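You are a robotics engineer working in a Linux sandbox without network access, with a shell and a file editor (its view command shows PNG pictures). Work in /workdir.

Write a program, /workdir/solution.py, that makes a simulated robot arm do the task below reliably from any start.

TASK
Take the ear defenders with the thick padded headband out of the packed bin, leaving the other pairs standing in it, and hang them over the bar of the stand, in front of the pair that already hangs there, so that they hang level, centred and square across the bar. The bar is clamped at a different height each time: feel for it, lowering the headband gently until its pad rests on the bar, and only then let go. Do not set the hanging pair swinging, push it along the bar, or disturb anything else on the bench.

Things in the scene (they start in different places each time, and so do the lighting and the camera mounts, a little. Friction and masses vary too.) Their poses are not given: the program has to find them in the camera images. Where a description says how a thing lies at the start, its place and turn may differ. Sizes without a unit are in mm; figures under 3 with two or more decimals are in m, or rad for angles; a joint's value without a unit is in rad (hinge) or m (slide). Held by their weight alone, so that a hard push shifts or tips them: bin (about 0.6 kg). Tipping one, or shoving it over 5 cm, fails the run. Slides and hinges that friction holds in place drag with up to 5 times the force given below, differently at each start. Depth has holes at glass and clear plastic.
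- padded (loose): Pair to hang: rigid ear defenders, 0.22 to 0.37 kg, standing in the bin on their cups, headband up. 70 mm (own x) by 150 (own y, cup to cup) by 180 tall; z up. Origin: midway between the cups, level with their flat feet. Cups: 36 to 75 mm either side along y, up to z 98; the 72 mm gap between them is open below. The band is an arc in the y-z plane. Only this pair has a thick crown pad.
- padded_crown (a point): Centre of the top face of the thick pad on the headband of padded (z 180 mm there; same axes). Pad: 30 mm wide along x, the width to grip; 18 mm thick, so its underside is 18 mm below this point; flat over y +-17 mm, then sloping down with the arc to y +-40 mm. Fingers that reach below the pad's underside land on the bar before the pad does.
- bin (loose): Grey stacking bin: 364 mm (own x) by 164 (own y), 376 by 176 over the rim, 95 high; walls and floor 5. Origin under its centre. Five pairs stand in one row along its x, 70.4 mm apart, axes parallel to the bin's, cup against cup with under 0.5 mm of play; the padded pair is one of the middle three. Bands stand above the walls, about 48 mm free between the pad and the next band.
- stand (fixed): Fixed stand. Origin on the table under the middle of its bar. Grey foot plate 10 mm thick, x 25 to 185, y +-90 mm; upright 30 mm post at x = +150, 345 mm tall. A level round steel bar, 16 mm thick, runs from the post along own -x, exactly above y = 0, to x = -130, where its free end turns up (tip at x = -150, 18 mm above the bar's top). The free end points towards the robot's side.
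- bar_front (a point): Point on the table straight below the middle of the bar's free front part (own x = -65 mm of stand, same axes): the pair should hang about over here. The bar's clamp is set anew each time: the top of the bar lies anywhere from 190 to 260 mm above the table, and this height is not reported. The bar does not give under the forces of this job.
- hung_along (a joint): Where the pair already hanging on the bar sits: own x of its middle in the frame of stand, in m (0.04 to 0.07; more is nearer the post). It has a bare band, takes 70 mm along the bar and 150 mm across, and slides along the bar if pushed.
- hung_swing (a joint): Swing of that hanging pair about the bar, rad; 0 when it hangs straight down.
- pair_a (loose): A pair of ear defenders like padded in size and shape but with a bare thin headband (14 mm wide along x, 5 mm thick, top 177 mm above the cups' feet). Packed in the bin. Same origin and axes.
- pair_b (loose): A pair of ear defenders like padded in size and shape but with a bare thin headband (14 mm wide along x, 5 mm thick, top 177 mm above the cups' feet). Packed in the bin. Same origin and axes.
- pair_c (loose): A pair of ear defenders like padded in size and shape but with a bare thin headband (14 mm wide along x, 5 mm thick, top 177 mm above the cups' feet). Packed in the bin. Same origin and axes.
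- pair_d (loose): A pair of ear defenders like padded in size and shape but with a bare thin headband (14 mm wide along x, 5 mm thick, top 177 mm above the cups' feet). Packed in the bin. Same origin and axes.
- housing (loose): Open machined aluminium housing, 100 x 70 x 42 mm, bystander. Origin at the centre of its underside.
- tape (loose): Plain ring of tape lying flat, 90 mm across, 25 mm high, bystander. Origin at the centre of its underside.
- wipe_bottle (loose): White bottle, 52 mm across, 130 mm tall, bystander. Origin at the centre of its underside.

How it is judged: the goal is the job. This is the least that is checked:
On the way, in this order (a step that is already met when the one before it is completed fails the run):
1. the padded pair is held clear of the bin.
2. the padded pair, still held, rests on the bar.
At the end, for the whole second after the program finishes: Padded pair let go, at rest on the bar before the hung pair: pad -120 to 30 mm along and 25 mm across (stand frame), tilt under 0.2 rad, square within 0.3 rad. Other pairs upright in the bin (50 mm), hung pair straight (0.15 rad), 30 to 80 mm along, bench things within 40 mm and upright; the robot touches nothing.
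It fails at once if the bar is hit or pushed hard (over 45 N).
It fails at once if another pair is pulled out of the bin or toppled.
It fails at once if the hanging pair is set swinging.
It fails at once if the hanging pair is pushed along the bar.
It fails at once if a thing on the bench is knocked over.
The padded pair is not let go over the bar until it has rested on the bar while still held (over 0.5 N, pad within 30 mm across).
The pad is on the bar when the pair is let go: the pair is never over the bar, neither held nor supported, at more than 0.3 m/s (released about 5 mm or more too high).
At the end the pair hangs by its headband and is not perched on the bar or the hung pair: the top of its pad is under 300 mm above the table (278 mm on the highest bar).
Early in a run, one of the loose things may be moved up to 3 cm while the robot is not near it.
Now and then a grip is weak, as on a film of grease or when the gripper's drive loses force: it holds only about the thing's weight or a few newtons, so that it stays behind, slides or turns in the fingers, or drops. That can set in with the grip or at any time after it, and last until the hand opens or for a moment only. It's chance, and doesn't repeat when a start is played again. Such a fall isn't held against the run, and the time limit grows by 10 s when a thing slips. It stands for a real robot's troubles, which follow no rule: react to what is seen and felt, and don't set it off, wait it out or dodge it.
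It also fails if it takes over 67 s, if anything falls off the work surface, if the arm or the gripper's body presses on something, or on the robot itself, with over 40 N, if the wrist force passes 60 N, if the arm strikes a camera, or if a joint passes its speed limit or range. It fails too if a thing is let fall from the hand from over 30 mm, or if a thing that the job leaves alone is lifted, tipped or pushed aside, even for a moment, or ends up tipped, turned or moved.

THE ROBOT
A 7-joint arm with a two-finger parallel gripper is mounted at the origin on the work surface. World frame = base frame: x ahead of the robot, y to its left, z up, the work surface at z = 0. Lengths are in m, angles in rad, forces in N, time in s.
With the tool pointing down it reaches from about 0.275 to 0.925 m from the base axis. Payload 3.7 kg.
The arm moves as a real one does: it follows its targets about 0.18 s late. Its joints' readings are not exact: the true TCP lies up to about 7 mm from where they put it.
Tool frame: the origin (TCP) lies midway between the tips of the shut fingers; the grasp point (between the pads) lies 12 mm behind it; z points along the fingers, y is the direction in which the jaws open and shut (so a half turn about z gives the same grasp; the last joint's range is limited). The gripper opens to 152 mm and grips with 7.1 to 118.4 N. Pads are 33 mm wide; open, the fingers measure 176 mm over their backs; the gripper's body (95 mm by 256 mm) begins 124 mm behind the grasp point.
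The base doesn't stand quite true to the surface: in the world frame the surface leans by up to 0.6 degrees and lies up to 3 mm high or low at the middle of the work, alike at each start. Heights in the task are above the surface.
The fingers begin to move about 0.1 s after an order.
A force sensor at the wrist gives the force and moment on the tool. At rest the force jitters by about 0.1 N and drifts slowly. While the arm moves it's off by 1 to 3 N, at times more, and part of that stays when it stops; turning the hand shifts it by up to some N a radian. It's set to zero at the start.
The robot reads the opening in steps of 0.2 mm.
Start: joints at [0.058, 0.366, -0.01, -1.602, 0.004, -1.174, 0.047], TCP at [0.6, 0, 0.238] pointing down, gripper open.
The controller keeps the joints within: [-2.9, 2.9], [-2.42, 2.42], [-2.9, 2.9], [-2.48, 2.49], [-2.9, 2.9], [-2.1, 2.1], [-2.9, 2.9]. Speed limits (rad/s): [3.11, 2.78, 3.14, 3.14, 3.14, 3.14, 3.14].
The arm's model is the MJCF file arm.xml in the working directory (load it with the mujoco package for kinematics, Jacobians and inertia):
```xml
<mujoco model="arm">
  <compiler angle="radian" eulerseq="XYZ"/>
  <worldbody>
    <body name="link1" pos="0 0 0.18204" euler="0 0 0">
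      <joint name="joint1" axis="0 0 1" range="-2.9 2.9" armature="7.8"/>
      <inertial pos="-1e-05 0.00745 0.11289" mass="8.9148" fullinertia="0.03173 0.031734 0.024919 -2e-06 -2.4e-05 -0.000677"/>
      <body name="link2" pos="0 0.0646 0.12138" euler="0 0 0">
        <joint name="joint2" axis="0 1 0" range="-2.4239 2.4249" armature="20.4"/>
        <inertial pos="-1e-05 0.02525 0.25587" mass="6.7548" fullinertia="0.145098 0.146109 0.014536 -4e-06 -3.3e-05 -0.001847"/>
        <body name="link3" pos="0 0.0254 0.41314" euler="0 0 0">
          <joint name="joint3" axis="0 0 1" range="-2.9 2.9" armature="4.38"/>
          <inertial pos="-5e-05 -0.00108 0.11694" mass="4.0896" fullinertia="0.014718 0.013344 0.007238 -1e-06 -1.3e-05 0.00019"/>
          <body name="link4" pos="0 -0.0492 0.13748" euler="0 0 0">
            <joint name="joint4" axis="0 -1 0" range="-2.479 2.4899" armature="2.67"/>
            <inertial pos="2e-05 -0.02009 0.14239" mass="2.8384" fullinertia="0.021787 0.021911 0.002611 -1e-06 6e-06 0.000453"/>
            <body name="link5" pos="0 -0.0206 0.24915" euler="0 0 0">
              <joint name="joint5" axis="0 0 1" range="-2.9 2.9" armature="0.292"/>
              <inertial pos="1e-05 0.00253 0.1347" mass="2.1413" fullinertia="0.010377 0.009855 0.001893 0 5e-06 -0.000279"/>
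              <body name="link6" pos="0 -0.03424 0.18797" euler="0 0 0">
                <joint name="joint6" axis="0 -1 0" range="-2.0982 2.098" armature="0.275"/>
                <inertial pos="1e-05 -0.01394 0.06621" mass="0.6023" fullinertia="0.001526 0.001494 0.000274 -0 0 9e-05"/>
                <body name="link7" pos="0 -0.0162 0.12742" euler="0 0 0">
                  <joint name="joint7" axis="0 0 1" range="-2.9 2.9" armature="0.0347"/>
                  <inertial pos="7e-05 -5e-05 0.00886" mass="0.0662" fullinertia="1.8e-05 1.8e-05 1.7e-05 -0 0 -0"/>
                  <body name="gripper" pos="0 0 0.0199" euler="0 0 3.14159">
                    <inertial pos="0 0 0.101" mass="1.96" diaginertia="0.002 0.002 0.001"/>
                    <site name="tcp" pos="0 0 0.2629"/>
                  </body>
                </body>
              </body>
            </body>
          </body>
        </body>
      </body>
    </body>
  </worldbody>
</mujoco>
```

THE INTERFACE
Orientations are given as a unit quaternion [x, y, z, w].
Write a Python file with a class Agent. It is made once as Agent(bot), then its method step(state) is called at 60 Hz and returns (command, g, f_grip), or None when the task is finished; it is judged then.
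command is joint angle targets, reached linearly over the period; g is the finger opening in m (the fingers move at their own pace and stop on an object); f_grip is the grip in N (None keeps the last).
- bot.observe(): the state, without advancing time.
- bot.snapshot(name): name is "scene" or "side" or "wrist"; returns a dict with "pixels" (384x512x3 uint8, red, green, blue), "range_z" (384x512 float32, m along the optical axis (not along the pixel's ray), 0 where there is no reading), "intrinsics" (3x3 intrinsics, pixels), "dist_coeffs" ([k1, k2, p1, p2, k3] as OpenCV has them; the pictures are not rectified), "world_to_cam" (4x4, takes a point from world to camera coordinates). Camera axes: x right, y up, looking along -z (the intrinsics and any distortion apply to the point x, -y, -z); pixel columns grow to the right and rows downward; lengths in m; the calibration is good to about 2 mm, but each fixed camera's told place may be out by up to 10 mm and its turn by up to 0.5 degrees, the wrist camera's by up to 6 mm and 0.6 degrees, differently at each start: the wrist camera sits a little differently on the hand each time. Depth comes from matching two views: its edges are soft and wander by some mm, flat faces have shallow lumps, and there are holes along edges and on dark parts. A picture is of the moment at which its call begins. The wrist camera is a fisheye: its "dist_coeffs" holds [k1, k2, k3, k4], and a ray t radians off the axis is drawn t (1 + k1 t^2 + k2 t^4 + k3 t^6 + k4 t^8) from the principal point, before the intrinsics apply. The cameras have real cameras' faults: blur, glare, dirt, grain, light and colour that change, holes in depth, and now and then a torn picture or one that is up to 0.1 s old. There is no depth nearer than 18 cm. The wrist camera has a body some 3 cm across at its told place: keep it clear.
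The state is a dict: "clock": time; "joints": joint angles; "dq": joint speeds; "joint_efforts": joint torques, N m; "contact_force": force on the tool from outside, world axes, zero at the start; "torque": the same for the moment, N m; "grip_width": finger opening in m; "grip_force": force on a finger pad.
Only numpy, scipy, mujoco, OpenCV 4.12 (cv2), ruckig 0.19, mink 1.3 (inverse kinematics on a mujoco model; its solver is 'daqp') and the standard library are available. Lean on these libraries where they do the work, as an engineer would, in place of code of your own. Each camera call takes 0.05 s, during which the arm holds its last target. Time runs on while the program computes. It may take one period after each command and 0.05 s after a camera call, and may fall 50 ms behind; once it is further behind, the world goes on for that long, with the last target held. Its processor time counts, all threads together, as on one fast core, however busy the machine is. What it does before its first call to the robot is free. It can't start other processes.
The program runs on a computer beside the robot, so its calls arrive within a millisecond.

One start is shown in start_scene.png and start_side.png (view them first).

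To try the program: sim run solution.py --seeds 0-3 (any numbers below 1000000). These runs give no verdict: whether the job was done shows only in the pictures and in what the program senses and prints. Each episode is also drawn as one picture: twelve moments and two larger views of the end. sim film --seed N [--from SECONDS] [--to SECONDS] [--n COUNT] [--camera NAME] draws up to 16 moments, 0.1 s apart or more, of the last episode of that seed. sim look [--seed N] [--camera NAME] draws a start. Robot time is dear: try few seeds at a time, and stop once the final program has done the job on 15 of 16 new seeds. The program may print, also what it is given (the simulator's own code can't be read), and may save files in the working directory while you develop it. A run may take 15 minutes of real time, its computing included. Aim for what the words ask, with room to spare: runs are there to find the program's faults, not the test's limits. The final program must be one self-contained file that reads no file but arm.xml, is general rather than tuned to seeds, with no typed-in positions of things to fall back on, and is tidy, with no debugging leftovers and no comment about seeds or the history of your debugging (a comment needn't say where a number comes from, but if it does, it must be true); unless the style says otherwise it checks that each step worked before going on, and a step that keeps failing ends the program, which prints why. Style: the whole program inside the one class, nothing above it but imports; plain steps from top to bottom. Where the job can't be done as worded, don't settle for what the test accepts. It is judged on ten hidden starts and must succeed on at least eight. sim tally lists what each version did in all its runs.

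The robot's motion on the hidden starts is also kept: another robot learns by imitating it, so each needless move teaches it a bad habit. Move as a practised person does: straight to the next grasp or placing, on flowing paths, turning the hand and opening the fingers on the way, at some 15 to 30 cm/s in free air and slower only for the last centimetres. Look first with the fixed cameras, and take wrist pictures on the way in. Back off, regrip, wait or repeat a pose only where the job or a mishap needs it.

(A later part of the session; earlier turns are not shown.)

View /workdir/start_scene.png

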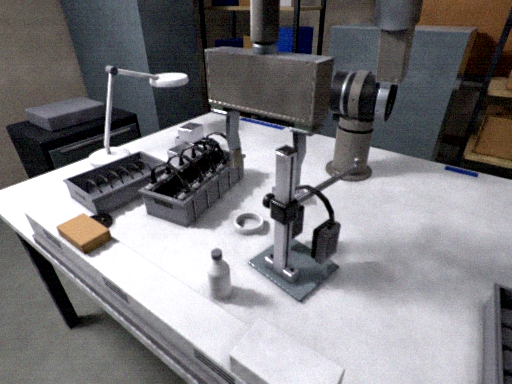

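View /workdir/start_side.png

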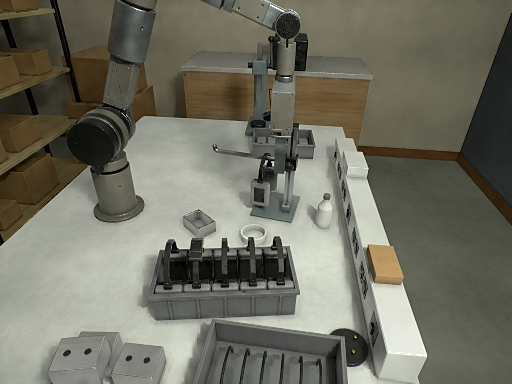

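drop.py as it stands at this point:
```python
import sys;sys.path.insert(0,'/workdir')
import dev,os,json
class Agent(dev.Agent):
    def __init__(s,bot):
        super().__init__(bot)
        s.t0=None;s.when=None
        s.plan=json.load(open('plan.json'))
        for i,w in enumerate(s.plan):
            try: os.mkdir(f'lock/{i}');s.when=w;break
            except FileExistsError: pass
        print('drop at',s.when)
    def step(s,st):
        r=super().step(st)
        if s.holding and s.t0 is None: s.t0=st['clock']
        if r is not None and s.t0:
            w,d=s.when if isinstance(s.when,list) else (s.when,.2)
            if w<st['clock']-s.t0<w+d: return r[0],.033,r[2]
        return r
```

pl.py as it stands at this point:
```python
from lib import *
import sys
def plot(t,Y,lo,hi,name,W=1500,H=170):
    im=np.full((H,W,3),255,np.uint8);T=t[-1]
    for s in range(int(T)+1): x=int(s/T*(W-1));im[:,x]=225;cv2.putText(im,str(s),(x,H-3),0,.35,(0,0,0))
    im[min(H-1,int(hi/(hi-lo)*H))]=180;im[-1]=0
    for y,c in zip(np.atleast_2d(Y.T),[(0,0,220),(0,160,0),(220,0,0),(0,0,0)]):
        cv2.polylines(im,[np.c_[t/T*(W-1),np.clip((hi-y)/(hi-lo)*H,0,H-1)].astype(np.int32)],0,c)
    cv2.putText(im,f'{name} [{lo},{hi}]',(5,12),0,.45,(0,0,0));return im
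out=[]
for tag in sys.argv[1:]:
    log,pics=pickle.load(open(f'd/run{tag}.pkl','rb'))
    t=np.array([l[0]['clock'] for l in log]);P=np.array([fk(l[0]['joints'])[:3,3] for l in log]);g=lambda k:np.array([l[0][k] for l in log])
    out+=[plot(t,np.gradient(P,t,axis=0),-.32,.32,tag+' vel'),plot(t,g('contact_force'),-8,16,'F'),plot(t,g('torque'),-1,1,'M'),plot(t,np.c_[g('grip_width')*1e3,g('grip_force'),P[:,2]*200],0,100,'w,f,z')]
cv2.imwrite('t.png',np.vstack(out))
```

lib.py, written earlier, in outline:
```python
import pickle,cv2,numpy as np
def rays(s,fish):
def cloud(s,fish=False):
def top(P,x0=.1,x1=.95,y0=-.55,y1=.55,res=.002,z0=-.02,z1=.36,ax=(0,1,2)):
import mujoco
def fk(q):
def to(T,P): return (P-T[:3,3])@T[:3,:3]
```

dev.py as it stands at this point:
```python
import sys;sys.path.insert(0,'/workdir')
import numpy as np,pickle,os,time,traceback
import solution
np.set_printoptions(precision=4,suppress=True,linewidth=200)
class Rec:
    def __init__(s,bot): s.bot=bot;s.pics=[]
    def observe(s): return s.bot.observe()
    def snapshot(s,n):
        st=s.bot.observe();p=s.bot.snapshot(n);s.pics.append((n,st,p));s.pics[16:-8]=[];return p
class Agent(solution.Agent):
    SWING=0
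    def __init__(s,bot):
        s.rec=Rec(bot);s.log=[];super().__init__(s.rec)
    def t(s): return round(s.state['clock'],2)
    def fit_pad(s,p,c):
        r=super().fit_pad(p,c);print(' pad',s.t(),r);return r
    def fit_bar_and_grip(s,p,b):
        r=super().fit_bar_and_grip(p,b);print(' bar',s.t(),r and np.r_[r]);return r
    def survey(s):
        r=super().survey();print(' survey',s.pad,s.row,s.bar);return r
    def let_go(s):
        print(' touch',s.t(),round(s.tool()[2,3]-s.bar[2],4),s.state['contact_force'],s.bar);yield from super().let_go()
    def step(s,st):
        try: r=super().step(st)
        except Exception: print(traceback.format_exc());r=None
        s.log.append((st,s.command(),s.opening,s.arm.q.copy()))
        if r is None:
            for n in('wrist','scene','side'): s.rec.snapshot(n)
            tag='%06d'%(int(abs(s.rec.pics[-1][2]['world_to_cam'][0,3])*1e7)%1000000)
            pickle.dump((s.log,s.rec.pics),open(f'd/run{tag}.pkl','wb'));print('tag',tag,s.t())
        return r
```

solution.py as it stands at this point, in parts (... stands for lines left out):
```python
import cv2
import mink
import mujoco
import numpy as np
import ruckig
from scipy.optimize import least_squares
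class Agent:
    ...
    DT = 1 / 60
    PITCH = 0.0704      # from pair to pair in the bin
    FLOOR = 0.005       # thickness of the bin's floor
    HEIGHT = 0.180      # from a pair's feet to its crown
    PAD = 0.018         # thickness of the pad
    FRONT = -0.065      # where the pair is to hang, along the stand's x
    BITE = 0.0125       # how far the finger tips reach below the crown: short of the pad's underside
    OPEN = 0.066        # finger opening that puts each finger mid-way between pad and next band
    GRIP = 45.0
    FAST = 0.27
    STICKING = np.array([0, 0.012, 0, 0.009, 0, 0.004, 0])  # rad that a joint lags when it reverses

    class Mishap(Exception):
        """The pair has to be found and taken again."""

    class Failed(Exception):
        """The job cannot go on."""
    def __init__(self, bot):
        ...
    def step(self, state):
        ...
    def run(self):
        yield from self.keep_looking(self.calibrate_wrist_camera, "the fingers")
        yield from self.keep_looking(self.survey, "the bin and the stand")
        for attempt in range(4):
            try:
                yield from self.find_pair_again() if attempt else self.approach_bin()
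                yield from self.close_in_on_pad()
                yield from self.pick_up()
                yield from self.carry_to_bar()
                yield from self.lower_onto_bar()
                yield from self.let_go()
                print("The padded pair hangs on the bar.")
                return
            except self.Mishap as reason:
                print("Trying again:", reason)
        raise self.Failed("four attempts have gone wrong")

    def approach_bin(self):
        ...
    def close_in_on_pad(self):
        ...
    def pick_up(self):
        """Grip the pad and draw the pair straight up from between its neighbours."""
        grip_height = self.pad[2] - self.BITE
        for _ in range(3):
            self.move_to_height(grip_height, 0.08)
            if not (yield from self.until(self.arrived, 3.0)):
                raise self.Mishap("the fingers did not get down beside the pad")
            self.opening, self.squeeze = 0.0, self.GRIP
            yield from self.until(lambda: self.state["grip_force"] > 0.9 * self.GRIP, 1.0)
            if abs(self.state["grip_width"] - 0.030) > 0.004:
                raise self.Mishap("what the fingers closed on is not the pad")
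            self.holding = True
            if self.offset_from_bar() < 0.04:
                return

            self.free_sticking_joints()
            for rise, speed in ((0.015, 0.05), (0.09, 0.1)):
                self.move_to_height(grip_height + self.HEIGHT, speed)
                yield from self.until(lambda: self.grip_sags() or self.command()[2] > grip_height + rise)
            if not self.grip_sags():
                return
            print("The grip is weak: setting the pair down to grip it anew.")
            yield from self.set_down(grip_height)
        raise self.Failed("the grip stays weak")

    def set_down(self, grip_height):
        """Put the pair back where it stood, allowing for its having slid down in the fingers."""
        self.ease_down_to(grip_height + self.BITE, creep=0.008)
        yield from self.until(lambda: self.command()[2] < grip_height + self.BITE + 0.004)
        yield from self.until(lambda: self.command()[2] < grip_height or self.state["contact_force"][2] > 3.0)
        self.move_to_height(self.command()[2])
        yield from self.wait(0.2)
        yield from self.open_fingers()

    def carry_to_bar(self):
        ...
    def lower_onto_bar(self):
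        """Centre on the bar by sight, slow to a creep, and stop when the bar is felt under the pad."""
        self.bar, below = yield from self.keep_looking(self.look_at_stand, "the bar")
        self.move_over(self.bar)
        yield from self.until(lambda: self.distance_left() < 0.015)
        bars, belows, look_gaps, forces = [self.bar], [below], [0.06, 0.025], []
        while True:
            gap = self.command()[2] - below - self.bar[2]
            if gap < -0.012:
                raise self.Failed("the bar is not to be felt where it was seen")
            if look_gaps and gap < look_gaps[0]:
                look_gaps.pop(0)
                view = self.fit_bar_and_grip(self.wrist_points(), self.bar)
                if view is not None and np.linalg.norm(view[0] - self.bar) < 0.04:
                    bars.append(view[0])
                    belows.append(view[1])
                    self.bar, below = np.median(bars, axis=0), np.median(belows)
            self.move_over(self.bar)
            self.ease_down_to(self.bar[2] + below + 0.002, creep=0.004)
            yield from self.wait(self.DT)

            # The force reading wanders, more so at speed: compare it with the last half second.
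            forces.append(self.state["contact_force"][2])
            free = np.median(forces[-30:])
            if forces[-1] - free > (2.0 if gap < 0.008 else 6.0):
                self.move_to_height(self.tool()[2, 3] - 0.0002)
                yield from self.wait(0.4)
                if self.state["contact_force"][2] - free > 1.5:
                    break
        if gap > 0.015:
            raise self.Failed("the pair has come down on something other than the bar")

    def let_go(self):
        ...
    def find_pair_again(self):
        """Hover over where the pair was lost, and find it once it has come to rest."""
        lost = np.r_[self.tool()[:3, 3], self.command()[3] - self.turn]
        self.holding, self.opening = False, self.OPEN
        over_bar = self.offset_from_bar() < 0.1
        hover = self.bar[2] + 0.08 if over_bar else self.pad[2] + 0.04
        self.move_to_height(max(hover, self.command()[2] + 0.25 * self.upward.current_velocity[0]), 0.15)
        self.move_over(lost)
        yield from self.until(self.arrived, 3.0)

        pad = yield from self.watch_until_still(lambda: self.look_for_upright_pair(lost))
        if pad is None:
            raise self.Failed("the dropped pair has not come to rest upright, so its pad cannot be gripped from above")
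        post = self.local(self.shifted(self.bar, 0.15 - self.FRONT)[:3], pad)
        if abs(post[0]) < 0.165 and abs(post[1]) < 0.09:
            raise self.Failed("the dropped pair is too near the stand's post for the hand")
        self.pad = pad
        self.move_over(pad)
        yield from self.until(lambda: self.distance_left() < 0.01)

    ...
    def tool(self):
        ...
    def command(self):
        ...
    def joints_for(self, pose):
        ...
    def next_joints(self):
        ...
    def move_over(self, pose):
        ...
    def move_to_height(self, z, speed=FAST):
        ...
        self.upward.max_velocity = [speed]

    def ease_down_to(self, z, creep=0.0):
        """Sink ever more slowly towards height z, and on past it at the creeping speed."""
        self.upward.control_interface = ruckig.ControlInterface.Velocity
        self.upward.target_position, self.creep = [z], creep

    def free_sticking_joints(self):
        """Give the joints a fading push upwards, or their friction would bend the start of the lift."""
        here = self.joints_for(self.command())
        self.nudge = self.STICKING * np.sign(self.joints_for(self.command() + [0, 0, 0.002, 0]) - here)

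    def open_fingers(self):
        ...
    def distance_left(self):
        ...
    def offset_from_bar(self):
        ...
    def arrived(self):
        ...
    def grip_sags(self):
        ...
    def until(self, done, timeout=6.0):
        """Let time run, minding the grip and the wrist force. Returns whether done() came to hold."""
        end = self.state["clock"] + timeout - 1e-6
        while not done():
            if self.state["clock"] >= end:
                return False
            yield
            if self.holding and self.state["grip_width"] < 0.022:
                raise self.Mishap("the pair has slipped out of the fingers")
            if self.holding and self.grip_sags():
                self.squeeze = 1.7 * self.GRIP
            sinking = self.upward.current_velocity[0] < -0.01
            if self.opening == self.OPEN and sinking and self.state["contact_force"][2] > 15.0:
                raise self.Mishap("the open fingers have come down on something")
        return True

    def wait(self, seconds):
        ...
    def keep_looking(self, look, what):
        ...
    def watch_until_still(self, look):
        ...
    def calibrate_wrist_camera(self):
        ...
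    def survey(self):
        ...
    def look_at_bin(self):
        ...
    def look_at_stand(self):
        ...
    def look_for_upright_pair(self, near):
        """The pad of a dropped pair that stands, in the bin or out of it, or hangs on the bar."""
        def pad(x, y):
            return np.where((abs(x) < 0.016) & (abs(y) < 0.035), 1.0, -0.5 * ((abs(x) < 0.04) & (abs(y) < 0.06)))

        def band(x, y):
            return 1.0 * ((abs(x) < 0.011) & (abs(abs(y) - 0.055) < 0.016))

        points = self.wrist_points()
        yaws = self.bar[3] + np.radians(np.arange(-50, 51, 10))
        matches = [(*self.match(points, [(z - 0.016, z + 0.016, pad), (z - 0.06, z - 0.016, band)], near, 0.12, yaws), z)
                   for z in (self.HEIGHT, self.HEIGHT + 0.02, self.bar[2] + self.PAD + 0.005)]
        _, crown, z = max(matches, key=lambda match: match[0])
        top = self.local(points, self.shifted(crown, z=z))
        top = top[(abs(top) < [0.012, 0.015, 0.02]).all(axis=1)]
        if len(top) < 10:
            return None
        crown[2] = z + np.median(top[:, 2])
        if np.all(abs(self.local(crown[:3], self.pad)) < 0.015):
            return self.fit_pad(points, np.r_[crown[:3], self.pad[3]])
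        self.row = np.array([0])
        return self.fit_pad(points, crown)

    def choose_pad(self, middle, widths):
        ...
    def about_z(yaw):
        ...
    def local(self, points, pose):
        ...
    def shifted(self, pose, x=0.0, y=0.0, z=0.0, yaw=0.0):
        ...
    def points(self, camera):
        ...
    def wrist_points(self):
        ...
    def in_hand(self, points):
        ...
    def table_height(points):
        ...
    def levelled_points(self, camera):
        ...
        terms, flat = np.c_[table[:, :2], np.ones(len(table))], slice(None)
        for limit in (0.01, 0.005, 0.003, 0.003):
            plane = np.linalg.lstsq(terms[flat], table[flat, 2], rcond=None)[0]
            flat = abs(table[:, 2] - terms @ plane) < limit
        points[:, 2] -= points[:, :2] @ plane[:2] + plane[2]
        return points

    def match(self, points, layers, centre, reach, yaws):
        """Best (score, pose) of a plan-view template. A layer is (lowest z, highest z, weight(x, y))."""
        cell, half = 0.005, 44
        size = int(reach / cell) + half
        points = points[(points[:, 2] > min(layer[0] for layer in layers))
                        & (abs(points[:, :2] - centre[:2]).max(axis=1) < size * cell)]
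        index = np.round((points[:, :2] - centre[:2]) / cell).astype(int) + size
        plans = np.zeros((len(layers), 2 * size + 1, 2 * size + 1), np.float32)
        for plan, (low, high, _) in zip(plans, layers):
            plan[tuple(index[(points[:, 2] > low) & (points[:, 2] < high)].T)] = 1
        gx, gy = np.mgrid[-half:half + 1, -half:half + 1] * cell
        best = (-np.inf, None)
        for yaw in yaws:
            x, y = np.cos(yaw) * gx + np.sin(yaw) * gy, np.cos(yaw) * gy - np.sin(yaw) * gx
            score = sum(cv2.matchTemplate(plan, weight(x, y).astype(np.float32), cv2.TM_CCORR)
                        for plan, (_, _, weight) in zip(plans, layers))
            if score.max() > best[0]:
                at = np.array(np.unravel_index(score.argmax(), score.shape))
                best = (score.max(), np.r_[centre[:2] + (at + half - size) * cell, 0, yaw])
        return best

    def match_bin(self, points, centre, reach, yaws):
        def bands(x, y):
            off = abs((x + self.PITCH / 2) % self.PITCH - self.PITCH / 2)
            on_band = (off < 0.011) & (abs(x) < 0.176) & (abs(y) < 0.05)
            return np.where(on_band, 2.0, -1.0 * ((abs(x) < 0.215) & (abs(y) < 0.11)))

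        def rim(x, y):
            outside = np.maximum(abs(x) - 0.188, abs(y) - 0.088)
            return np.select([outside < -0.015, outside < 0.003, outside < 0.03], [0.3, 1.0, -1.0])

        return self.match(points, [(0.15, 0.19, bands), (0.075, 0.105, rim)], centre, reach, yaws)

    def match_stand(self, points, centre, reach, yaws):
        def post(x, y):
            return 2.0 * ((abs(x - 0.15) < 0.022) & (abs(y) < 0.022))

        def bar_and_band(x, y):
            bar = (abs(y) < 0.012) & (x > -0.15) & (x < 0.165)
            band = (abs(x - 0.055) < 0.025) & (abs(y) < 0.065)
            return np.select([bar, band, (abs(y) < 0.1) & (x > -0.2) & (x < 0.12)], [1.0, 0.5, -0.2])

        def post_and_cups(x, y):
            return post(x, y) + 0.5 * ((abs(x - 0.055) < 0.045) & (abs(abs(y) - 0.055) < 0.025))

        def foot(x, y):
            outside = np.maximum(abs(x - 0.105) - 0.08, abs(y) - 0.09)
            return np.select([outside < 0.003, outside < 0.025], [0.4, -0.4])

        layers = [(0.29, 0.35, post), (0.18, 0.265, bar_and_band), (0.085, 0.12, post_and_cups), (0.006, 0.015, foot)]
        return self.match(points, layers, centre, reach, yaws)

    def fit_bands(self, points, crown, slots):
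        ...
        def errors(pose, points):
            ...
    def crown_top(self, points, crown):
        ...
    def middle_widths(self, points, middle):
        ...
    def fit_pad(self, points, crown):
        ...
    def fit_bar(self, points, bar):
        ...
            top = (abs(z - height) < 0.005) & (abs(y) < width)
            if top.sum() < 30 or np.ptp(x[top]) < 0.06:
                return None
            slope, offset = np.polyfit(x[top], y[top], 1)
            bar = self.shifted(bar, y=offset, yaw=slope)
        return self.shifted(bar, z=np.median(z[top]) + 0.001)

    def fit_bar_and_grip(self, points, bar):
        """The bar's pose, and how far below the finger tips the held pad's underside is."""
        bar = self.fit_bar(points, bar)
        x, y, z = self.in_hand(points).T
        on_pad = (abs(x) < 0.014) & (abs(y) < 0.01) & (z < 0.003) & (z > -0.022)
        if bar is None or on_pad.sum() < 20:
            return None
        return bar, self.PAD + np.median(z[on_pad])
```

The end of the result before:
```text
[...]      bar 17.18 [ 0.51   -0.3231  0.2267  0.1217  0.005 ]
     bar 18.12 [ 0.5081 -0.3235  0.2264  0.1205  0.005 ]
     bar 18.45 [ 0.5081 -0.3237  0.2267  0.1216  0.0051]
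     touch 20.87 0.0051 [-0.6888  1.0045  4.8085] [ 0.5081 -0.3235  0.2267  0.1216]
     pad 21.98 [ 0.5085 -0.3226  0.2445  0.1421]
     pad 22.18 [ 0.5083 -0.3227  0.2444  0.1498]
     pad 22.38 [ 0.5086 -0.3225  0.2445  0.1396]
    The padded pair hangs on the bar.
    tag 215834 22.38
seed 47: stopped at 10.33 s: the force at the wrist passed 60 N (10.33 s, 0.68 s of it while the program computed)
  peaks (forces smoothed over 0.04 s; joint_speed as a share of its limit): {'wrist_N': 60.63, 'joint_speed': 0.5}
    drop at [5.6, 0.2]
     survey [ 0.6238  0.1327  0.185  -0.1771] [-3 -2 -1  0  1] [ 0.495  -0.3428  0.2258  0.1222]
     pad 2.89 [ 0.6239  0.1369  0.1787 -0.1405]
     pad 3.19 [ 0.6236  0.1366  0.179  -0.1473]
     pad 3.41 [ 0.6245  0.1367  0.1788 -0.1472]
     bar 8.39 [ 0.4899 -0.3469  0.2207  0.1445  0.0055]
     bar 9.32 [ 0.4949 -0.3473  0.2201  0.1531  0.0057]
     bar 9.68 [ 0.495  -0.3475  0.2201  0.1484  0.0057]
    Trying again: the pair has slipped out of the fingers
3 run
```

```bash
cd /workdir; python - <<'E'
s=open('solution.py').read()
def rep(a,b):
    global s
    assert s.count(a)==1,a
    s=s.replace(a,b)
rep('''    GRIP = 45.0
    FAST = 0.27
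''','''    SHUT = 0.026        # just under the pad's width, so that the fingers cannot snap shut above a lost pad
    GRIP = 25.0         # ample for the weight, yet the pad slides before the bar is pushed hard
    FAST = 0.27         # speed in free air
''')
rep("self.opening, self.squeeze = 0.0, self.GRIP","self.opening, self.squeeze = self.SHUT, self.GRIP")
rep('''if abs(self.state["grip_width"] - 0.030) > 0.004:''','''if not 0.028 < self.state["grip_width"] < 0.034:''')
rep('self.state["grip_width"] < 0.022:','self.state["grip_width"] < 0.028:')
rep('''        self.move_to_height(self.command()[2])
        yield from self.wait(0.2)
''','''        self.stop_sinking()
        yield from self.wait(0.2)
''')
rep("bars, belows, look_gaps, forces = [self.bar], [below], [0.06, 0.025], []","bars, look_gaps, forces = [self.bar], [0.06, 0.028, 0.012], []")
rep('''                    belows.append(view[1])
                    self.bar, below = np.median(bars, axis=0), np.median(belows)
''','''                    self.bar, below = np.median(bars[:3], axis=0), view[1]
''')
rep("                self.move_to_height(self.tool()[2, 3] - 0.0002)\n","                self.stop_sinking()\n")
rep('''    def free_sticking_joints''','''    def stop_sinking(self):
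        """Stop at once, and take back up to 5 mm of what the lagging arm has yet to travel."""
        z = np.clip(self.tool()[2, 3] - 0.0003, self.command()[2], self.command()[2] + 0.005)
        self.upward.current_position = [z]
        self.upward.current_velocity = self.upward.current_acceleration = [0.0]
        self.move_to_height(z)

    def free_sticking_joints''')
rep('''        over_bar = self.offset_from_bar() < 0.1
        hover = self.bar[2] + 0.08 if over_bar else self.pad[2] + 0.04
''','''        if self.upward.current_velocity[0] < 0:
            self.stop_sinking()
        hover = self.bar[2] + 0.08 if self.offset_from_bar() < 0.1 else self.pad[2] + 0.04
''')
rep('''        self.pad = pad
        self.move_over(pad)
''','''        wrist_turn = pad[3] + self.turn - np.arctan2(pad[1], pad[0])
        if abs(wrist_turn) > 2.7:
            pad[3] -= np.copysign(np.pi, wrist_turn)
        self.pad = pad
        self.move_over(pad)
''')
rep('''        yaws = self.bar[3] + np.radians(np.arange(-50, 51, 10))
        matches = [(*self.match(points, [(z - 0.016, z + 0.016, pad), (z - 0.06, z - 0.016, band)], near, 0.12, yaws), z)
                   for z in (self.HEIGHT, self.HEIGHT + 0.02, self.bar[2] + self.PAD + 0.005)]
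''','''        yaws = near[3] + np.radians(np.arange(-80, 81, 10))
        matches = []
        for z in (self.HEIGHT, self.HEIGHT + 0.02, self.bar[2] + self.PAD + 0.005):
            layers = [(z - 0.016, z + 0.016, pad), (z - 0.06, z - 0.016, band)]
            matches.append((*self.match(points, layers, 0.08, near, 0.15, yaws), z))
''')
rep('''    def match(self, points, layers, centre, reach, yaws):
        """Best (score, pose) of a plan-view template. A layer is (lowest z, highest z, weight(x, y))."""
        cell, half = 0.005, 44
''','''    def match(self, points, layers, radius, centre, reach, yaws):
        """Best (score, pose) of a plan-view template of that radius, within reach of centre.

        A layer of the template is (lowest z, highest z, weight(x, y)).
        """
        cell = 0.005
        half = round(radius / cell)
''')
rep("rim)], centre","rim)], 0.22, centre")
rep("self.match(points, layers, centre, reach, yaws)","self.match(points, layers, 0.22, centre, reach, yaws)")
open('solution.py','w').write(s)
E
echo '[[5.5,0.2],[5.6,0.2],[5.75,0.2],[6.1,0.12]]' > plan.json; rm -rf lock; mkdir lock; sim run drop.py --seeds 47-50 | grep -v -E "drawn|printed| pad [0-9]"
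```

```text
seed 47: ran (19.57 s, 0.72 s of it while the program computed)
  peaks (forces smoothed over 0.04 s; joint_speed as a share of its limit): {'wrist_N': 4.49, 'joint_speed': 0.5}
    drop at [5.5, 0.2]
     survey [ 0.6238  0.1327  0.185  -0.1771] [-3 -2 -1  0  1] [ 0.495  -0.3428  0.2258  0.1222]
     bar 8.47 [ 0.4954 -0.3464  0.2207  0.1516  0.0056]
     bar 9.43 [ 0.4932 -0.3472  0.2202  0.1457  0.0056]
     bar 9.72 [ 0.4932 -0.3473  0.2203  0.148   0.0055]
     bar 10.09 [ 0.4932 -0.3474  0.2203  0.1495  0.0197]
    Trying again: the pair has slipped out of the fingers
     bar 13.86 [ 0.4876 -0.3482  0.2203  0.1422  0.0075]
     bar 13.86 [ 0.4938 -0.3475  0.2204  0.145   0.0112]
     bar 14.22 [ 0.4938 -0.3475  0.2199  0.1502  0.0111]
     bar 14.49 [ 0.4937 -0.3472  0.2202  0.1454  0.0112]
     touch 16.52 0.0116 [-0.6326  0.9485  1.7433] [ 0.4938 -0.3475  0.2203  0.145 ]
    The padded pair hangs on the bar.
    tag 466327 18.07
seed 48: ran (14.11 s, 0.69 s of it while the program computed)
  peaks (forces smoothed over 0.04 s; joint_speed as a share of its limit): {'wrist_N': 5.65, 'joint_speed': 0.56}
    drop at [5.75, 0.2]
     survey [0.5998 0.2579 0.185  0.0405] [-3 -2 -1  0  1] [ 0.4696 -0.1704  0.2555 -0.0698]
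     bar 8.61 [ 0.4645 -0.1867  0.2488  0.0152  0.0048]
     bar 9.78 [ 0.4667 -0.1852  0.2489  0.0055  0.005 ]
     bar 10.07 [ 0.4667 -0.1858  0.2491  0.0102  0.005 ]
     bar 10.44 [ 0.4667 -0.1854  0.2492  0.0136  0.0049]
     touch 11.09 0.0151 [-0.8452  0.228   5.3952] [ 0.4667 -0.1858  0.2489  0.0102]
    The padded pair hangs on the bar.
    tag 103064 12.61
seed 49: ran (20.04 s, 0.59 s of it while the program computed)
  peaks (forces smoothed over 0.04 s; joint_speed as a share of its limit): {'wrist_N': 4.97, 'joint_speed': 0.6}
    drop at [5.6, 0.2]
     survey [0.4995 0.2901 0.185  0.0283] [-2 -1  0  1  2] [ 0.4507 -0.2173  0.1943  0.192 ]
     bar 8.84 [ 0.4458 -0.2179  0.1864  0.194   0.0051]
     bar 9.79 [ 0.4438 -0.22    0.1866  0.2075  0.005 ]
     bar 10.09 [ 0.4438 -0.2202  0.1871  0.2007  0.0051]
     bar 10.47 [ 0.4438 -0.2203  0.1872  0.2026  0.0181]
    Trying again: the pair has slipped out of the fingers
     bar 14.21 [ 0.4439 -0.2207  0.187   0.2039  0.0054]
     bar 14.21 [ 0.4443 -0.2205  0.1873  0.2025  0.0055]
     bar 14.62 [ 0.4442 -0.2202  0.187   0.2023  0.0053]
     bar 14.88 [ 0.4443 -0.2207  0.1872  0.2036  0.0054]
     touch 16.98 0.0056 [-0.9554  1.0211  4.7329] [ 0.4443 -0.2205  0.187   0.2025]
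    The padded pair hangs on the bar.
    tag 398899 18.54
seed 50: ran (24.21 s, 0.68 s of it while the program computed)
  peaks (forces smoothed over 0.04 s; joint_speed as a share of its limit): {'wrist_N': 12.25, 'joint_speed': 0.62}
    drop at [6.1, 0.12]
     survey [0.4352 0.2525 0.185  0.1796] [-1  0  1  2  3] [ 0.3945 -0.2072  0.2428  0.0349]
    The grip is weak: setting the pair down to grip it anew.
    Trying again: the pair has slipped out of the fingers
    The grip is weak: setting the pair down to grip it anew.
    Trying again: the pair has slipped out of the fingers
    The grip is weak: setting the pair down to grip it anew.
     bar 17.38 [ 0.3994 -0.2084  0.2383  0.0136  0.0048]
     bar 18.32 [ 0.3972 -0.2092  0.2378  0.017   0.0049]
     bar 18.62 [ 0.3972 -0.2091  0.2383  0.0139  0.0047]
     bar 18.99 [ 0.3972 -0.2097  0.2384  0.0188  0.0046]
     touch 21.12 0.0048 [-0.6004  0.8858  2.3694] [ 0.3972 -0.2091  0.2383  0.0139]
    The padded pair hangs on the bar.
    tag 304849 22.71
4 run
```

```bash
cd /workdir; python pl.py 304849 466327; python - <<'E'
from lib import *
np.set_printoptions(precision=2,suppress=True,linewidth=200)
for tag,a,b in(('304849',4.2,6),('466327',12.3,13.4)):
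  log,pics=pickle.load(open(f'd/run{tag}.pkl','rb'))
  for st,c,o,q in log[::2]:
    if a<st['clock']<b: print(round(st['clock'],2),round(c[2]*1e3,1),round(fk(st['joints'])[2,3]*1e3,1),o,round(st['grip_width'],4),round(st['grip_force'],1),st['contact_force'])
E
```

View /workdir/t.png

```text
4.21 167.1 168.2 0.066 0.066 0.0 [ 0.35  0.58 -0.27]
4.24 167.1 167.8 0.026 0.066 0.0 [ 0.46  0.39 -0.29]
4.28 167.1 167.6 0.026 0.066 0.0 [ 0.55  0.46 -0.34]
4.31 167.1 167.5 0.026 0.066 0.0 [ 0.26  0.4  -0.36]
4.34 167.1 167.5 0.026 0.066 0.0 [ 0.33  0.38 -0.23]
4.38 167.1 167.4 0.026 0.0635 0.0 [ 0.6   0.26 -0.01]
4.41 167.1 167.4 0.026 0.0584 0.0 [ 0.47  0.27 -0.09]
4.44 167.1 167.4 0.026 0.052 0.0 [0.13 0.84 0.07]
4.47 167.1 167.4 0.026 0.0451 0.0 [0.48 0.1  0.04]
4.51 167.1 167.4 0.026 0.038 0.0 [ 0.66  0.69 -0.31]
4.54 167.1 167.4 0.026 0.032 0.8 [1.21 0.42 0.63]
4.58 167.1 167.3 0.026 0.0299 24.9 [ 0.48  1.02 -2.29]
4.61 167.2 167.3 0.026 0.0299 24.9 [-0.25  0.85 -1.03]
4.64 167.5 167.3 0.026 0.0299 25.0 [-0.15  1.24 -0.25]
4.67 168.2 167.3 0.026 0.0299 25.0 [-0.51  1.    0.48]
4.71 169.3 167.3 0.026 0.0299 25.0 [-0.57  1.2   0.37]
4.74 170.8 167.3 0.026 0.0299 25.0 [-0.62  1.12  0.67]
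4.78 172.4 167.3 0.026 0.0299 25.0 [-1.33 -0.03 -1.42]
4.81 174.1 167.3 0.026 0.0299 25.0 [-0.81  0.45 -2.14]
4.84 175.7 167.3 0.026 0.0299 25.0 [-0.51  0.9  -2.43]
4.88 177.4 167.4 0.026 0.0299 25.0 [ 1.16  1.3  -3.62]
4.91 179.1 167.9 0.026 0.0299 25.0 [ 0.45  0.63 -4.12]
4.94 180.7 169.1 0.026 0.0299 25.0 [ 0.29  0.32 -4.04]
4.97 182.4 170.6 0.026 0.0299 25.0 [-0.04  0.24 -3.34]
5.01 184.1 172.5 0.026 0.0299 25.0 [-0.04  0.12 -3.05]
5.04 185.9 174.5 0.026 0.0297 25.0 [ 0.59 -0.78 -2.13]
5.08 188.1 176.6 0.026 0.0294 24.9 [-0.32 -0.11 -2.53]
5.11 190.6 178.7 0.026 0.0283 1.0 [-0.99 -0.28  0.55]
5.14 193.6 180.8 0.066 0.0271 0.0 [ 0.68 -0.3   0.36]
5.17 197.0 182.9 0.066 0.0265 0.0 [ 1.24  0.58 -0.64]
5.21 200.5 185.1 0.066 0.0262 0.0 [ 0.69 -0.17 -1.15]
5.24 204.1 187.4 0.066 0.0271 0.0 [ 0.62  0.51 -0.03]
5.28 207.6 189.9 0.066 0.0311 0.0 [0.31 0.68 0.48]
5.31 210.9 192.7 0.066 0.0368 0.0 [0.2  0.89 0.36]
5.34 213.7 195.7 0.066 0.0435 0.0 [ 0.08  0.61 -0.7 ]
5.38 216.1 198.9 0.066 0.0506 0.0 [ 0.03  0.29 -0.31]
5.41 217.7 202.1 0.066 0.0577 0.0 [ 0.36 -0.22  0.83]
5.44 218.8 205.4 0.066 0.0619 0.0 [ 1.04 -0.34  0.73]
5.47 219.4 208.5 0.066 0.0639 0.0 [0.85 0.42 0.79]
5.51 219.6 211.3 0.066 0.0651 0.0 [0.73 0.   0.87]
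5.54 219.6 213.7 0.066 0.0655 0.0 [0.44 0.4  0.59]
5.58 219.6 215.7 0.066 0.0658 0.0 [1.06 0.07 0.38]
5.61 219.6 217.1 0.066 0.0658 0.0 [0.56 0.22 0.81]
5.64 219.6 218.1 0.066 0.066 0.0 [0.29 0.02 0.82]
5.72 219.6 219.1 0.066 0.066 0.0 [0.49 0.1  0.33]
5.76 219.6 219.3 0.066 0.066 0.0 [ 0.45  0.51 -0.36]
5.79 219.6 219.3 0.066 0.066 0.0 [ 0.59  0.29 -0.39]
5.83 219.6 219.4 0.066 0.066 0.0 [ 0.56  0.18 -0.4 ]
5.86 219.6 219.4 0.066 0.066 0.0 [ 0.38 -0.16 -0.2 ]
5.94 219.6 219.5 0.066 0.066 0.0 [ 0.52  0.22 -0.31]
5.97 219.6 219.5 0.066 0.066 0.0 [ 0.59  0.3  -0.26]
12.32 246.0 270.4 0.066 0.066 0.0 [-0.58  0.19 -0.66]
12.41 243.3 259.9 0.066 0.066 0.0 [ 0.66  0.16 -1.82]
12.44 241.0 256.1 0.066 0.066 0.0 [-0.38  0.44 -1.92]
12.47 238.8 252.9 0.066 0.066 0.0 [-0.33  0.17 -0.81]
12.51 236.8 250.1 0.066 0.066 0.0 [-0.01  0.28  1.01]
12.54 234.8 247.6 0.066 0.066 0.0 [1.35 0.64 0.44]
12.57 232.6 245.2 0.066 0.066 0.0 [ 0.53  0.65 -0.05]
12.61 230.6 243.0 0.066 0.066 0.0 [ 0.19  1.48 -0.26]
12.64 228.9 240.9 0.066 0.066 0.0 [ 0.44  0.77 -0.52]
12.68 227.6 238.8 0.066 0.066 0.0 [ 0.56  0.71 -0.52]
12.71 226.8 236.7 0.066 0.066 0.0 [ 0.16  1.29 -0.05]
12.74 226.4 234.6 0.066 0.066 0.0 [-0.13  0.52  0.27]
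12.78 226.2 232.7 0.066 0.066 0.0 [-0.18  0.55 -0.02]
12.81 226.2 231.0 0.066 0.066 0.0 [ 0.29  0.63 -0.8 ]
12.84 226.2 229.6 0.066 0.066 0.0 [ 0.32  1.31 -0.38]
12.88 226.2 228.5 0.066 0.066 0.0 [ 0.14  0.7  -0.29]
12.91 226.2 227.7 0.066 0.066 0.0 [-0.17  0.46 -0.02]
12.94 226.2 227.2 0.026 0.066 0.0 [ 0.13  0.59 -0.76]
12.97 226.2 226.9 0.026 0.066 0.0 [ 0.06  0.15 -0.3 ]
13.01 226.2 226.7 0.026 0.066 0.0 [-0.13  0.47  0.09]
13.04 226.2 226.6 0.026 0.066 0.0 [-0.1   0.34 -0.06]
13.07 226.2 226.6 0.026 0.0635 0.0 [ 0.02  0.36 -0.15]
13.11 226.2 226.6 0.026 0.0584 0.0 [ 0.14  0.46 -0.39]
13.14 226.2 226.5 0.026 0.052 0.0 [ 0.18  0.5  -0.08]
13.18 226.2 226.5 0.026 0.0451 0.0 [ 0.04  0.2  -0.31]
13.21 226.2 226.5 0.026 0.038 0.0 [-0.07  0.24 -0.43]
13.24 226.2 226.5 0.026 0.032 0.5 [-0.2   0.48  0.03]
13.28 226.2 226.5 0.026 0.0299 24.9 [-0.69  1.02  1.16]
13.31 226.3 226.5 0.026 0.0299 25.0 [-0.19  0.35  0.72]
13.34 226.6 226.5 0.026 0.0299 25.0 [-0.18  0.11  0.88]
13.38 227.3 226.5 0.026 0.0299 25.0 [-0.24  0.19  0.84]
```

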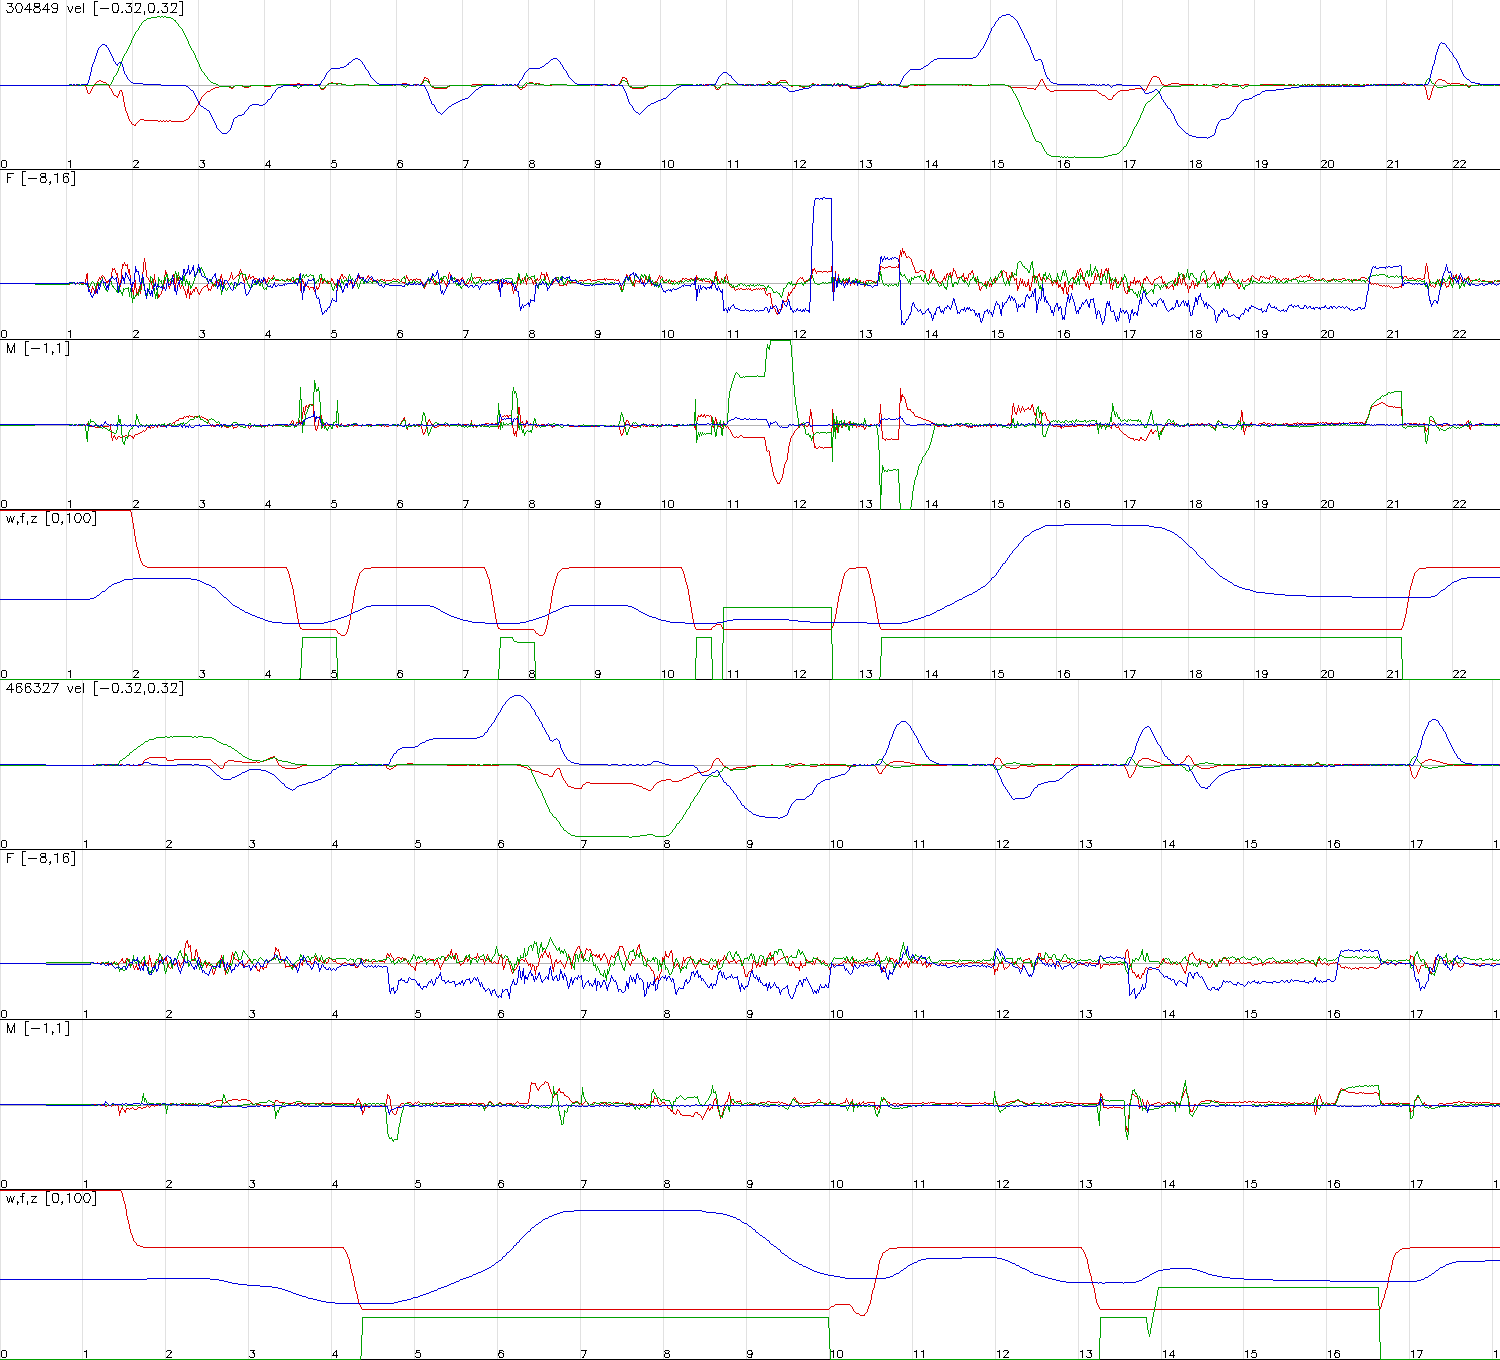

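```bash
cd /workdir; python - <<'E'
s=open('solution.py').read()
def rep(a,b):
    global s
    assert s.count(a)==1,a
    s=s.replace(a,b)
rep("for rise, speed in ((0.015, 0.05), (0.09, 0.1)):","for rise, speed in ((0.015, 0.05), (0.07, 0.1)):")
rep('''            if not self.grip_sags():
                return
''','''            bite = self.seen_bite(self.wrist_points())
            if not self.grip_sags() and (bite is None or bite > self.BITE - 0.003):
                yield from self.until(lambda: self.command()[2] > grip_height + 0.09)
                return
''')
i=s.index('    def fit_bar_and_grip')
s=s[:i]+'''    def seen_bite(self, points):
        """How far the finger tips reach below the held pad's crown in the latest wrist picture."""
        x, y, z = self.in_hand(points).T
        on_pad = (abs(x) < 0.014) & (abs(y) < 0.01) & (z < 0.003) & (z > -0.022)
        return -np.median(z[on_pad]) if on_pad.sum() >= 20 else None

    def fit_bar_and_grip(self, points, bar):
        """The bar's pose, and how far below the finger tips the held pad's underside is."""
        bar, bite = self.fit_bar(points, bar), self.seen_bite(points)
        return None if bar is None or bite is None else (bar, self.PAD - bite)
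'''
rep("range(4):\n            try","range(5):\n            try")
rep("four attempts","five attempts")
open('solution.py','w').write(s)
s=open('dev.py').read()
s=s.replace("    def survey(s):","    def seen_bite(s,p):\n        r=super().seen_bite(p)\n        if s.command()[2]<.26 and s.offset_from_bar()>.1: print(' bite',s.t(),r)\n        return r\n    def survey(s):")
open('dev.py','w').write(s)
E
rm d/run*.pkl; sim run dev.py --seeds 200-207 | grep -v -E "drawn|printed" | cut -c1-150 | sed 's/(forces.*limit)//'
```

```text
seed 200: ran (15.69 s, 0.69 s of it while the program computed)
  peaks : {'wrist_N': 4.24, 'joint_speed': 0.59}
     survey [ 0.4499  0.2609  0.185  -0.1541] [-1  0  1  2  3] [ 0.4447 -0.2054  0.2206 -0.0698]
     pad 3.31 [ 0.4502  0.256   0.1801 -0.1113]
     pad 3.66 [ 0.4498  0.256   0.1797 -0.1141]
     pad 3.92 [ 0.4496  0.2559  0.1798 -0.1127]
     bite 5.84 0.01255798550485283
     bar 8.89 [ 0.4444 -0.2143  0.2155 -0.037   0.0053]
     bar 9.82 [ 0.4399 -0.2144  0.2153 -0.0368  0.0094]
     bar 10.09 [ 0.44   -0.2139  0.2154 -0.0427  0.0093]
     bar 10.47 [ 0.4399 -0.2144  0.2155 -0.0379  0.0093]
     touch 12.62 0.0095 [-1.2557  0.4943  3.2772] [ 0.4399 -0.2141  0.2154 -0.037 ]
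     pad 13.79 [ 0.4414 -0.213   0.2331 -0.0342]
     pad 13.99 [ 0.4413 -0.2133  0.233  -0.0215]
     pad 14.19 [ 0.4414 -0.2137  0.2332 -0.0197]
    The padded pair hangs on the bar.
    tag 655315 14.19
seed 201: ran (14.99 s, 0.68 s of it while the program computed)
  peaks : {'wrist_N': 4.66, 'joint_speed': 0.58}
     survey [0.4541 0.2093 0.185  0.0116] [-1  0  1  2  3] [ 0.4395 -0.2426  0.1917 -0.0349]
     pad 2.79 [0.4552 0.2003 0.1792 0.0339]
     pad 3.12 [0.4545 0.1995 0.1792 0.0396]
     pad 3.34 [0.4543 0.1994 0.1796 0.0366]
     bite 5.28 0.013059812628033247
     bar 8.26 [ 0.4344 -0.2571  0.1831  0.0078  0.0048]
     bar 9.39 [ 0.4328 -0.2578  0.1837  0.0121  0.005 ]
     bar 9.69 [ 0.4328 -0.2575  0.1838  0.0076  0.005 ]
     bar 10.07 [ 0.4328 -0.2579  0.1841  0.0094  0.0052]
     touch 11.94 0.0064 [-0.4998  1.0105  4.3672] [ 0.4328 -0.2575  0.1837  0.0078]
     pad 13.09 [ 0.4333 -0.2572  0.2027 -0.0102]
     pad 13.29 [ 0.4328 -0.2567  0.2025 -0.0008]
     pad 13.49 [ 0.4329 -0.2564  0.2027  0.006 ]
    The padded pair hangs on the bar.
    tag 386189 13.49
seed 202: ran (15.56 s, 0.69 s of it while the program computed)
  peaks : {'wrist_N': 3.72, 'joint_speed': 0.6}
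     survey [0.4845 0.2901 0.185  0.087 ] [-2 -1  0  1  2] [ 0.41   -0.1678  0.2533  0.1222]
     pad 3.19 [0.4817 0.2923 0.1783 0.0862]
     pad 3.56 [0.4808 0.2919 0.1787 0.0847]
     pad 3.83 [0.4809 0.2918 0.179  0.0864]
     bite 5.72 0.012703223307315051
     bar 8.79 [ 0.4052 -0.1746  0.2488  0.1415  0.0092]
     bar 9.72 [ 0.4042 -0.1761  0.248   0.1432  0.0093]
     bar 10.03 [ 0.4042 -0.1759  0.2481  0.1352  0.0094]
     bar 10.39 [ 0.4042 -0.1762  0.2481  0.1392  0.0093]
     touch 12.47 0.0097 [-0.761   0.6342  3.0672] [ 0.4042 -0.1759  0.2481  0.1415]
     pad 13.66 [ 0.4041 -0.1743  0.2663  0.1565]
     pad 13.86 [ 0.4042 -0.175   0.2663  0.1462]
     pad 14.06 [ 0.4044 -0.1756  0.266   0.1579]
    The padded pair hangs on the bar.
    tag 578242 14.06
seed 203: ran (15.13 s, 0.68 s of it while the program computed)
  peaks : {'wrist_N': 4.85, 'joint_speed': 0.54}
     survey [ 0.4644  0.1616  0.185  -0.0925] [-1  0  1  2  3] [ 0.4345 -0.2676  0.2435 -0.0349]
     pad 2.87 [ 0.4576  0.1645  0.18   -0.1046]
     pad 3.17 [ 0.4568  0.1644  0.18   -0.104 ]
     pad 3.38 [ 0.4559  0.1645  0.1802 -0.1037]
     bite 5.32 0.012527234770620213
     bar 8.27 [ 0.4245 -0.2681  0.2404 -0.0312  0.0054]
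     bar 9.2 [ 0.4248 -0.2684  0.2397 -0.0221  0.0055]
     bar 9.5 [ 0.4248 -0.2685  0.2397 -0.0272  0.0055]
     bar 9.87 [ 0.4248 -0.2686  0.2395 -0.0251  0.0055]
     touch 12.1 0.0053 [-1.4227  1.4261  1.8775] [ 0.4248 -0.2684  0.2397 -0.0272]
     pad 13.23 [ 0.4251 -0.2673  0.2576 -0.0303]
     pad 13.43 [ 0.4249 -0.2678  0.2574 -0.0247]
     pad 13.63 [ 0.4248 -0.2678  0.2575 -0.0197]
    The padded pair hangs on the bar.
    tag 517074 13.63
seed 204: ran (15.58 s, 0.95 s of it while the program computed)
  peaks : {'wrist_N': 4.6, 'joint_speed': 0.59}
     survey [ 0.4794  0.2715  0.185  -0.0905] [-1  0  1  2  3] [ 0.4399 -0.2181  0.2085 -0.1047]
     pad 3.15 [ 0.4758  0.2769  0.1797 -0.1006]
     pad 3.48 [ 0.4753  0.2771  0.1797 -0.0981]
     pad 3.7 [ 0.4753  0.2768  0.1797 -0.0995]
     bite 5.63 0.012788655809737839
     bar 8.82 [ 0.4448 -0.2182  0.2034 -0.0872  0.0053]
     bar 9.75 [ 0.442  -0.2186  0.2046 -0.0846  0.0054]
     bar 10.05 [ 0.4419 -0.2197  0.2042 -0.0844  0.0053]
     bar 10.42 [ 0.4419 -0.2199  0.2043 -0.0855  0.0053]
     touch 12.52 0.0056 [-1.4811  0.752   4.3694] [ 0.442  -0.2186  0.2042 -0.0846]
     pad 13.68 [ 0.4433 -0.2183  0.2223 -0.0761]
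     pad 13.88 [ 0.4437 -0.218   0.2222 -0.0857]
     pad 14.08 [ 0.4427 -0.218   0.2223 -0.0891]
    The padded pair hangs on the bar.
    tag 551380 14.08
seed 205: ran (15.38 s, 0.88 s of it while the program computed)
  peaks : {'wrist_N': 4.14, 'joint_speed': 0.53}
     survey [ 0.6041  0.2046  0.185  -0.1489] [-3 -2 -1  0  1] [ 0.4357 -0.2325  0.2107 -0.192 ]
     pad 3.1 [ 0.6054  0.2071  0.1797 -0.1185]
     pad 3.4 [ 0.6053  0.2069  0.1795 -0.1176]
     pad 3.62 [ 0.6053  0.2071  0.1795 -0.1166]
     bite 5.57 0.012272438867673856
     bar 8.57 [ 0.4299 -0.2363  0.2081 -0.168   0.0058]
     bar 9.5 [ 0.431  -0.2379  0.2066 -0.1649  0.0056]
     bar 9.8 [ 0.4309 -0.2384  0.2068 -0.1611  0.0056]
     bar 10.17 [ 0.4309 -0.2385  0.2066 -0.164   0.0056]
     touch 12.32 0.0058 [-0.836   0.5354  3.8702] [ 0.431  -0.2379  0.2068 -0.1649]
     pad 13.48 [ 0.4314 -0.2373  0.2247 -0.1773]
     pad 13.68 [ 0.4312 -0.2376  0.2249 -0.1603]
     pad 13.88 [ 0.4313 -0.2379  0.225  -0.1893]
    The padded pair hangs on the bar.
    tag 190675 13.88
seed 206: ran (15.62 s, 0.63 s of it while the program computed)
  peaks : {'wrist_N': 4.87, 'joint_speed': 0.59}
     survey [ 0.5145  0.3051  0.185  -0.0896] [-2 -1  0  1  2] [ 0.4448 -0.1717  0.2372  0.1047]
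     pad 3.22 [ 0.5166  0.3056  0.1785 -0.0581]
     pad 3.58 [ 0.5165  0.3053  0.1785 -0.0586]
     pad 3.83 [ 0.5154  0.3047  0.1786 -0.0558]
     bite 5.73 0.012590366169341463
     bar 8.85 [ 0.4451 -0.179   0.23    0.1566  0.0054]
     bar 9.8 [ 0.4462 -0.1786  0.2302  0.1529  0.0055]
     bar 10.1 [ 0.4463 -0.1793  0.2302  0.1527  0.0055]
     bar 10.47 [ 0.4464 -0.1794  0.2304  0.1534  0.0054]
     touch 12.55 0.0058 [-1.2859  0.9371  2.9709] [ 0.4463 -0.1788  0.2302  0.1529]
     pad 13.72 [ 0.4468 -0.1784  0.2484  0.1517]
     pad 13.92 [ 0.4464 -0.1783  0.2485  0.1462]
     pad 14.12 [ 0.4468 -0.1786  0.2483  0.1489]
    The padded pair hangs on the bar.
    tag 395780 14.12
seed 207: ran (15.64 s, 0.66 s of it while the program computed)
  peaks : {'wrist_N': 4.04, 'joint_speed': 0.61}
     survey [0.4241 0.2499 0.185  0.002 ] [-1  0  1  2  3] [ 0.4499 -0.1981  0.2307 -0.1047]
     pad 3.17 [0.4287 0.2473 0.181  0.0271]
     pad 3.52 [0.4284 0.2471 0.1808 0.0306]
     pad 3.77 [0.4283 0.2474 0.1806 0.0282]
     bite 5.69 0.012126454800690866
     bar 8.68 [ 0.4549 -0.2029  0.2294 -0.09    0.0059]
     bar 9.59 [ 0.4572 -0.2046  0.2276 -0.0843  0.0058]
     bar 9.89 [ 0.4572 -0.2046  0.2269 -0.0882  0.0058]
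     bar 10.29 [ 0.4573 -0.2045  0.2274 -0.0899  0.0059]
     touch 12.59 0.0054 [-1.6073  0.424   2.9749] [ 0.4572 -0.2046  0.2276 -0.0882]
     pad 13.74 [ 0.4582 -0.2036  0.2452 -0.0918]
     pad 13.94 [ 0.4577 -0.2031  0.2454 -0.1037]
     pad 14.14 [ 0.4582 -0.2033  0.2452 -0.1014]
    The padded pair hangs on the bar.
    tag 232450 14.14
8 run
```

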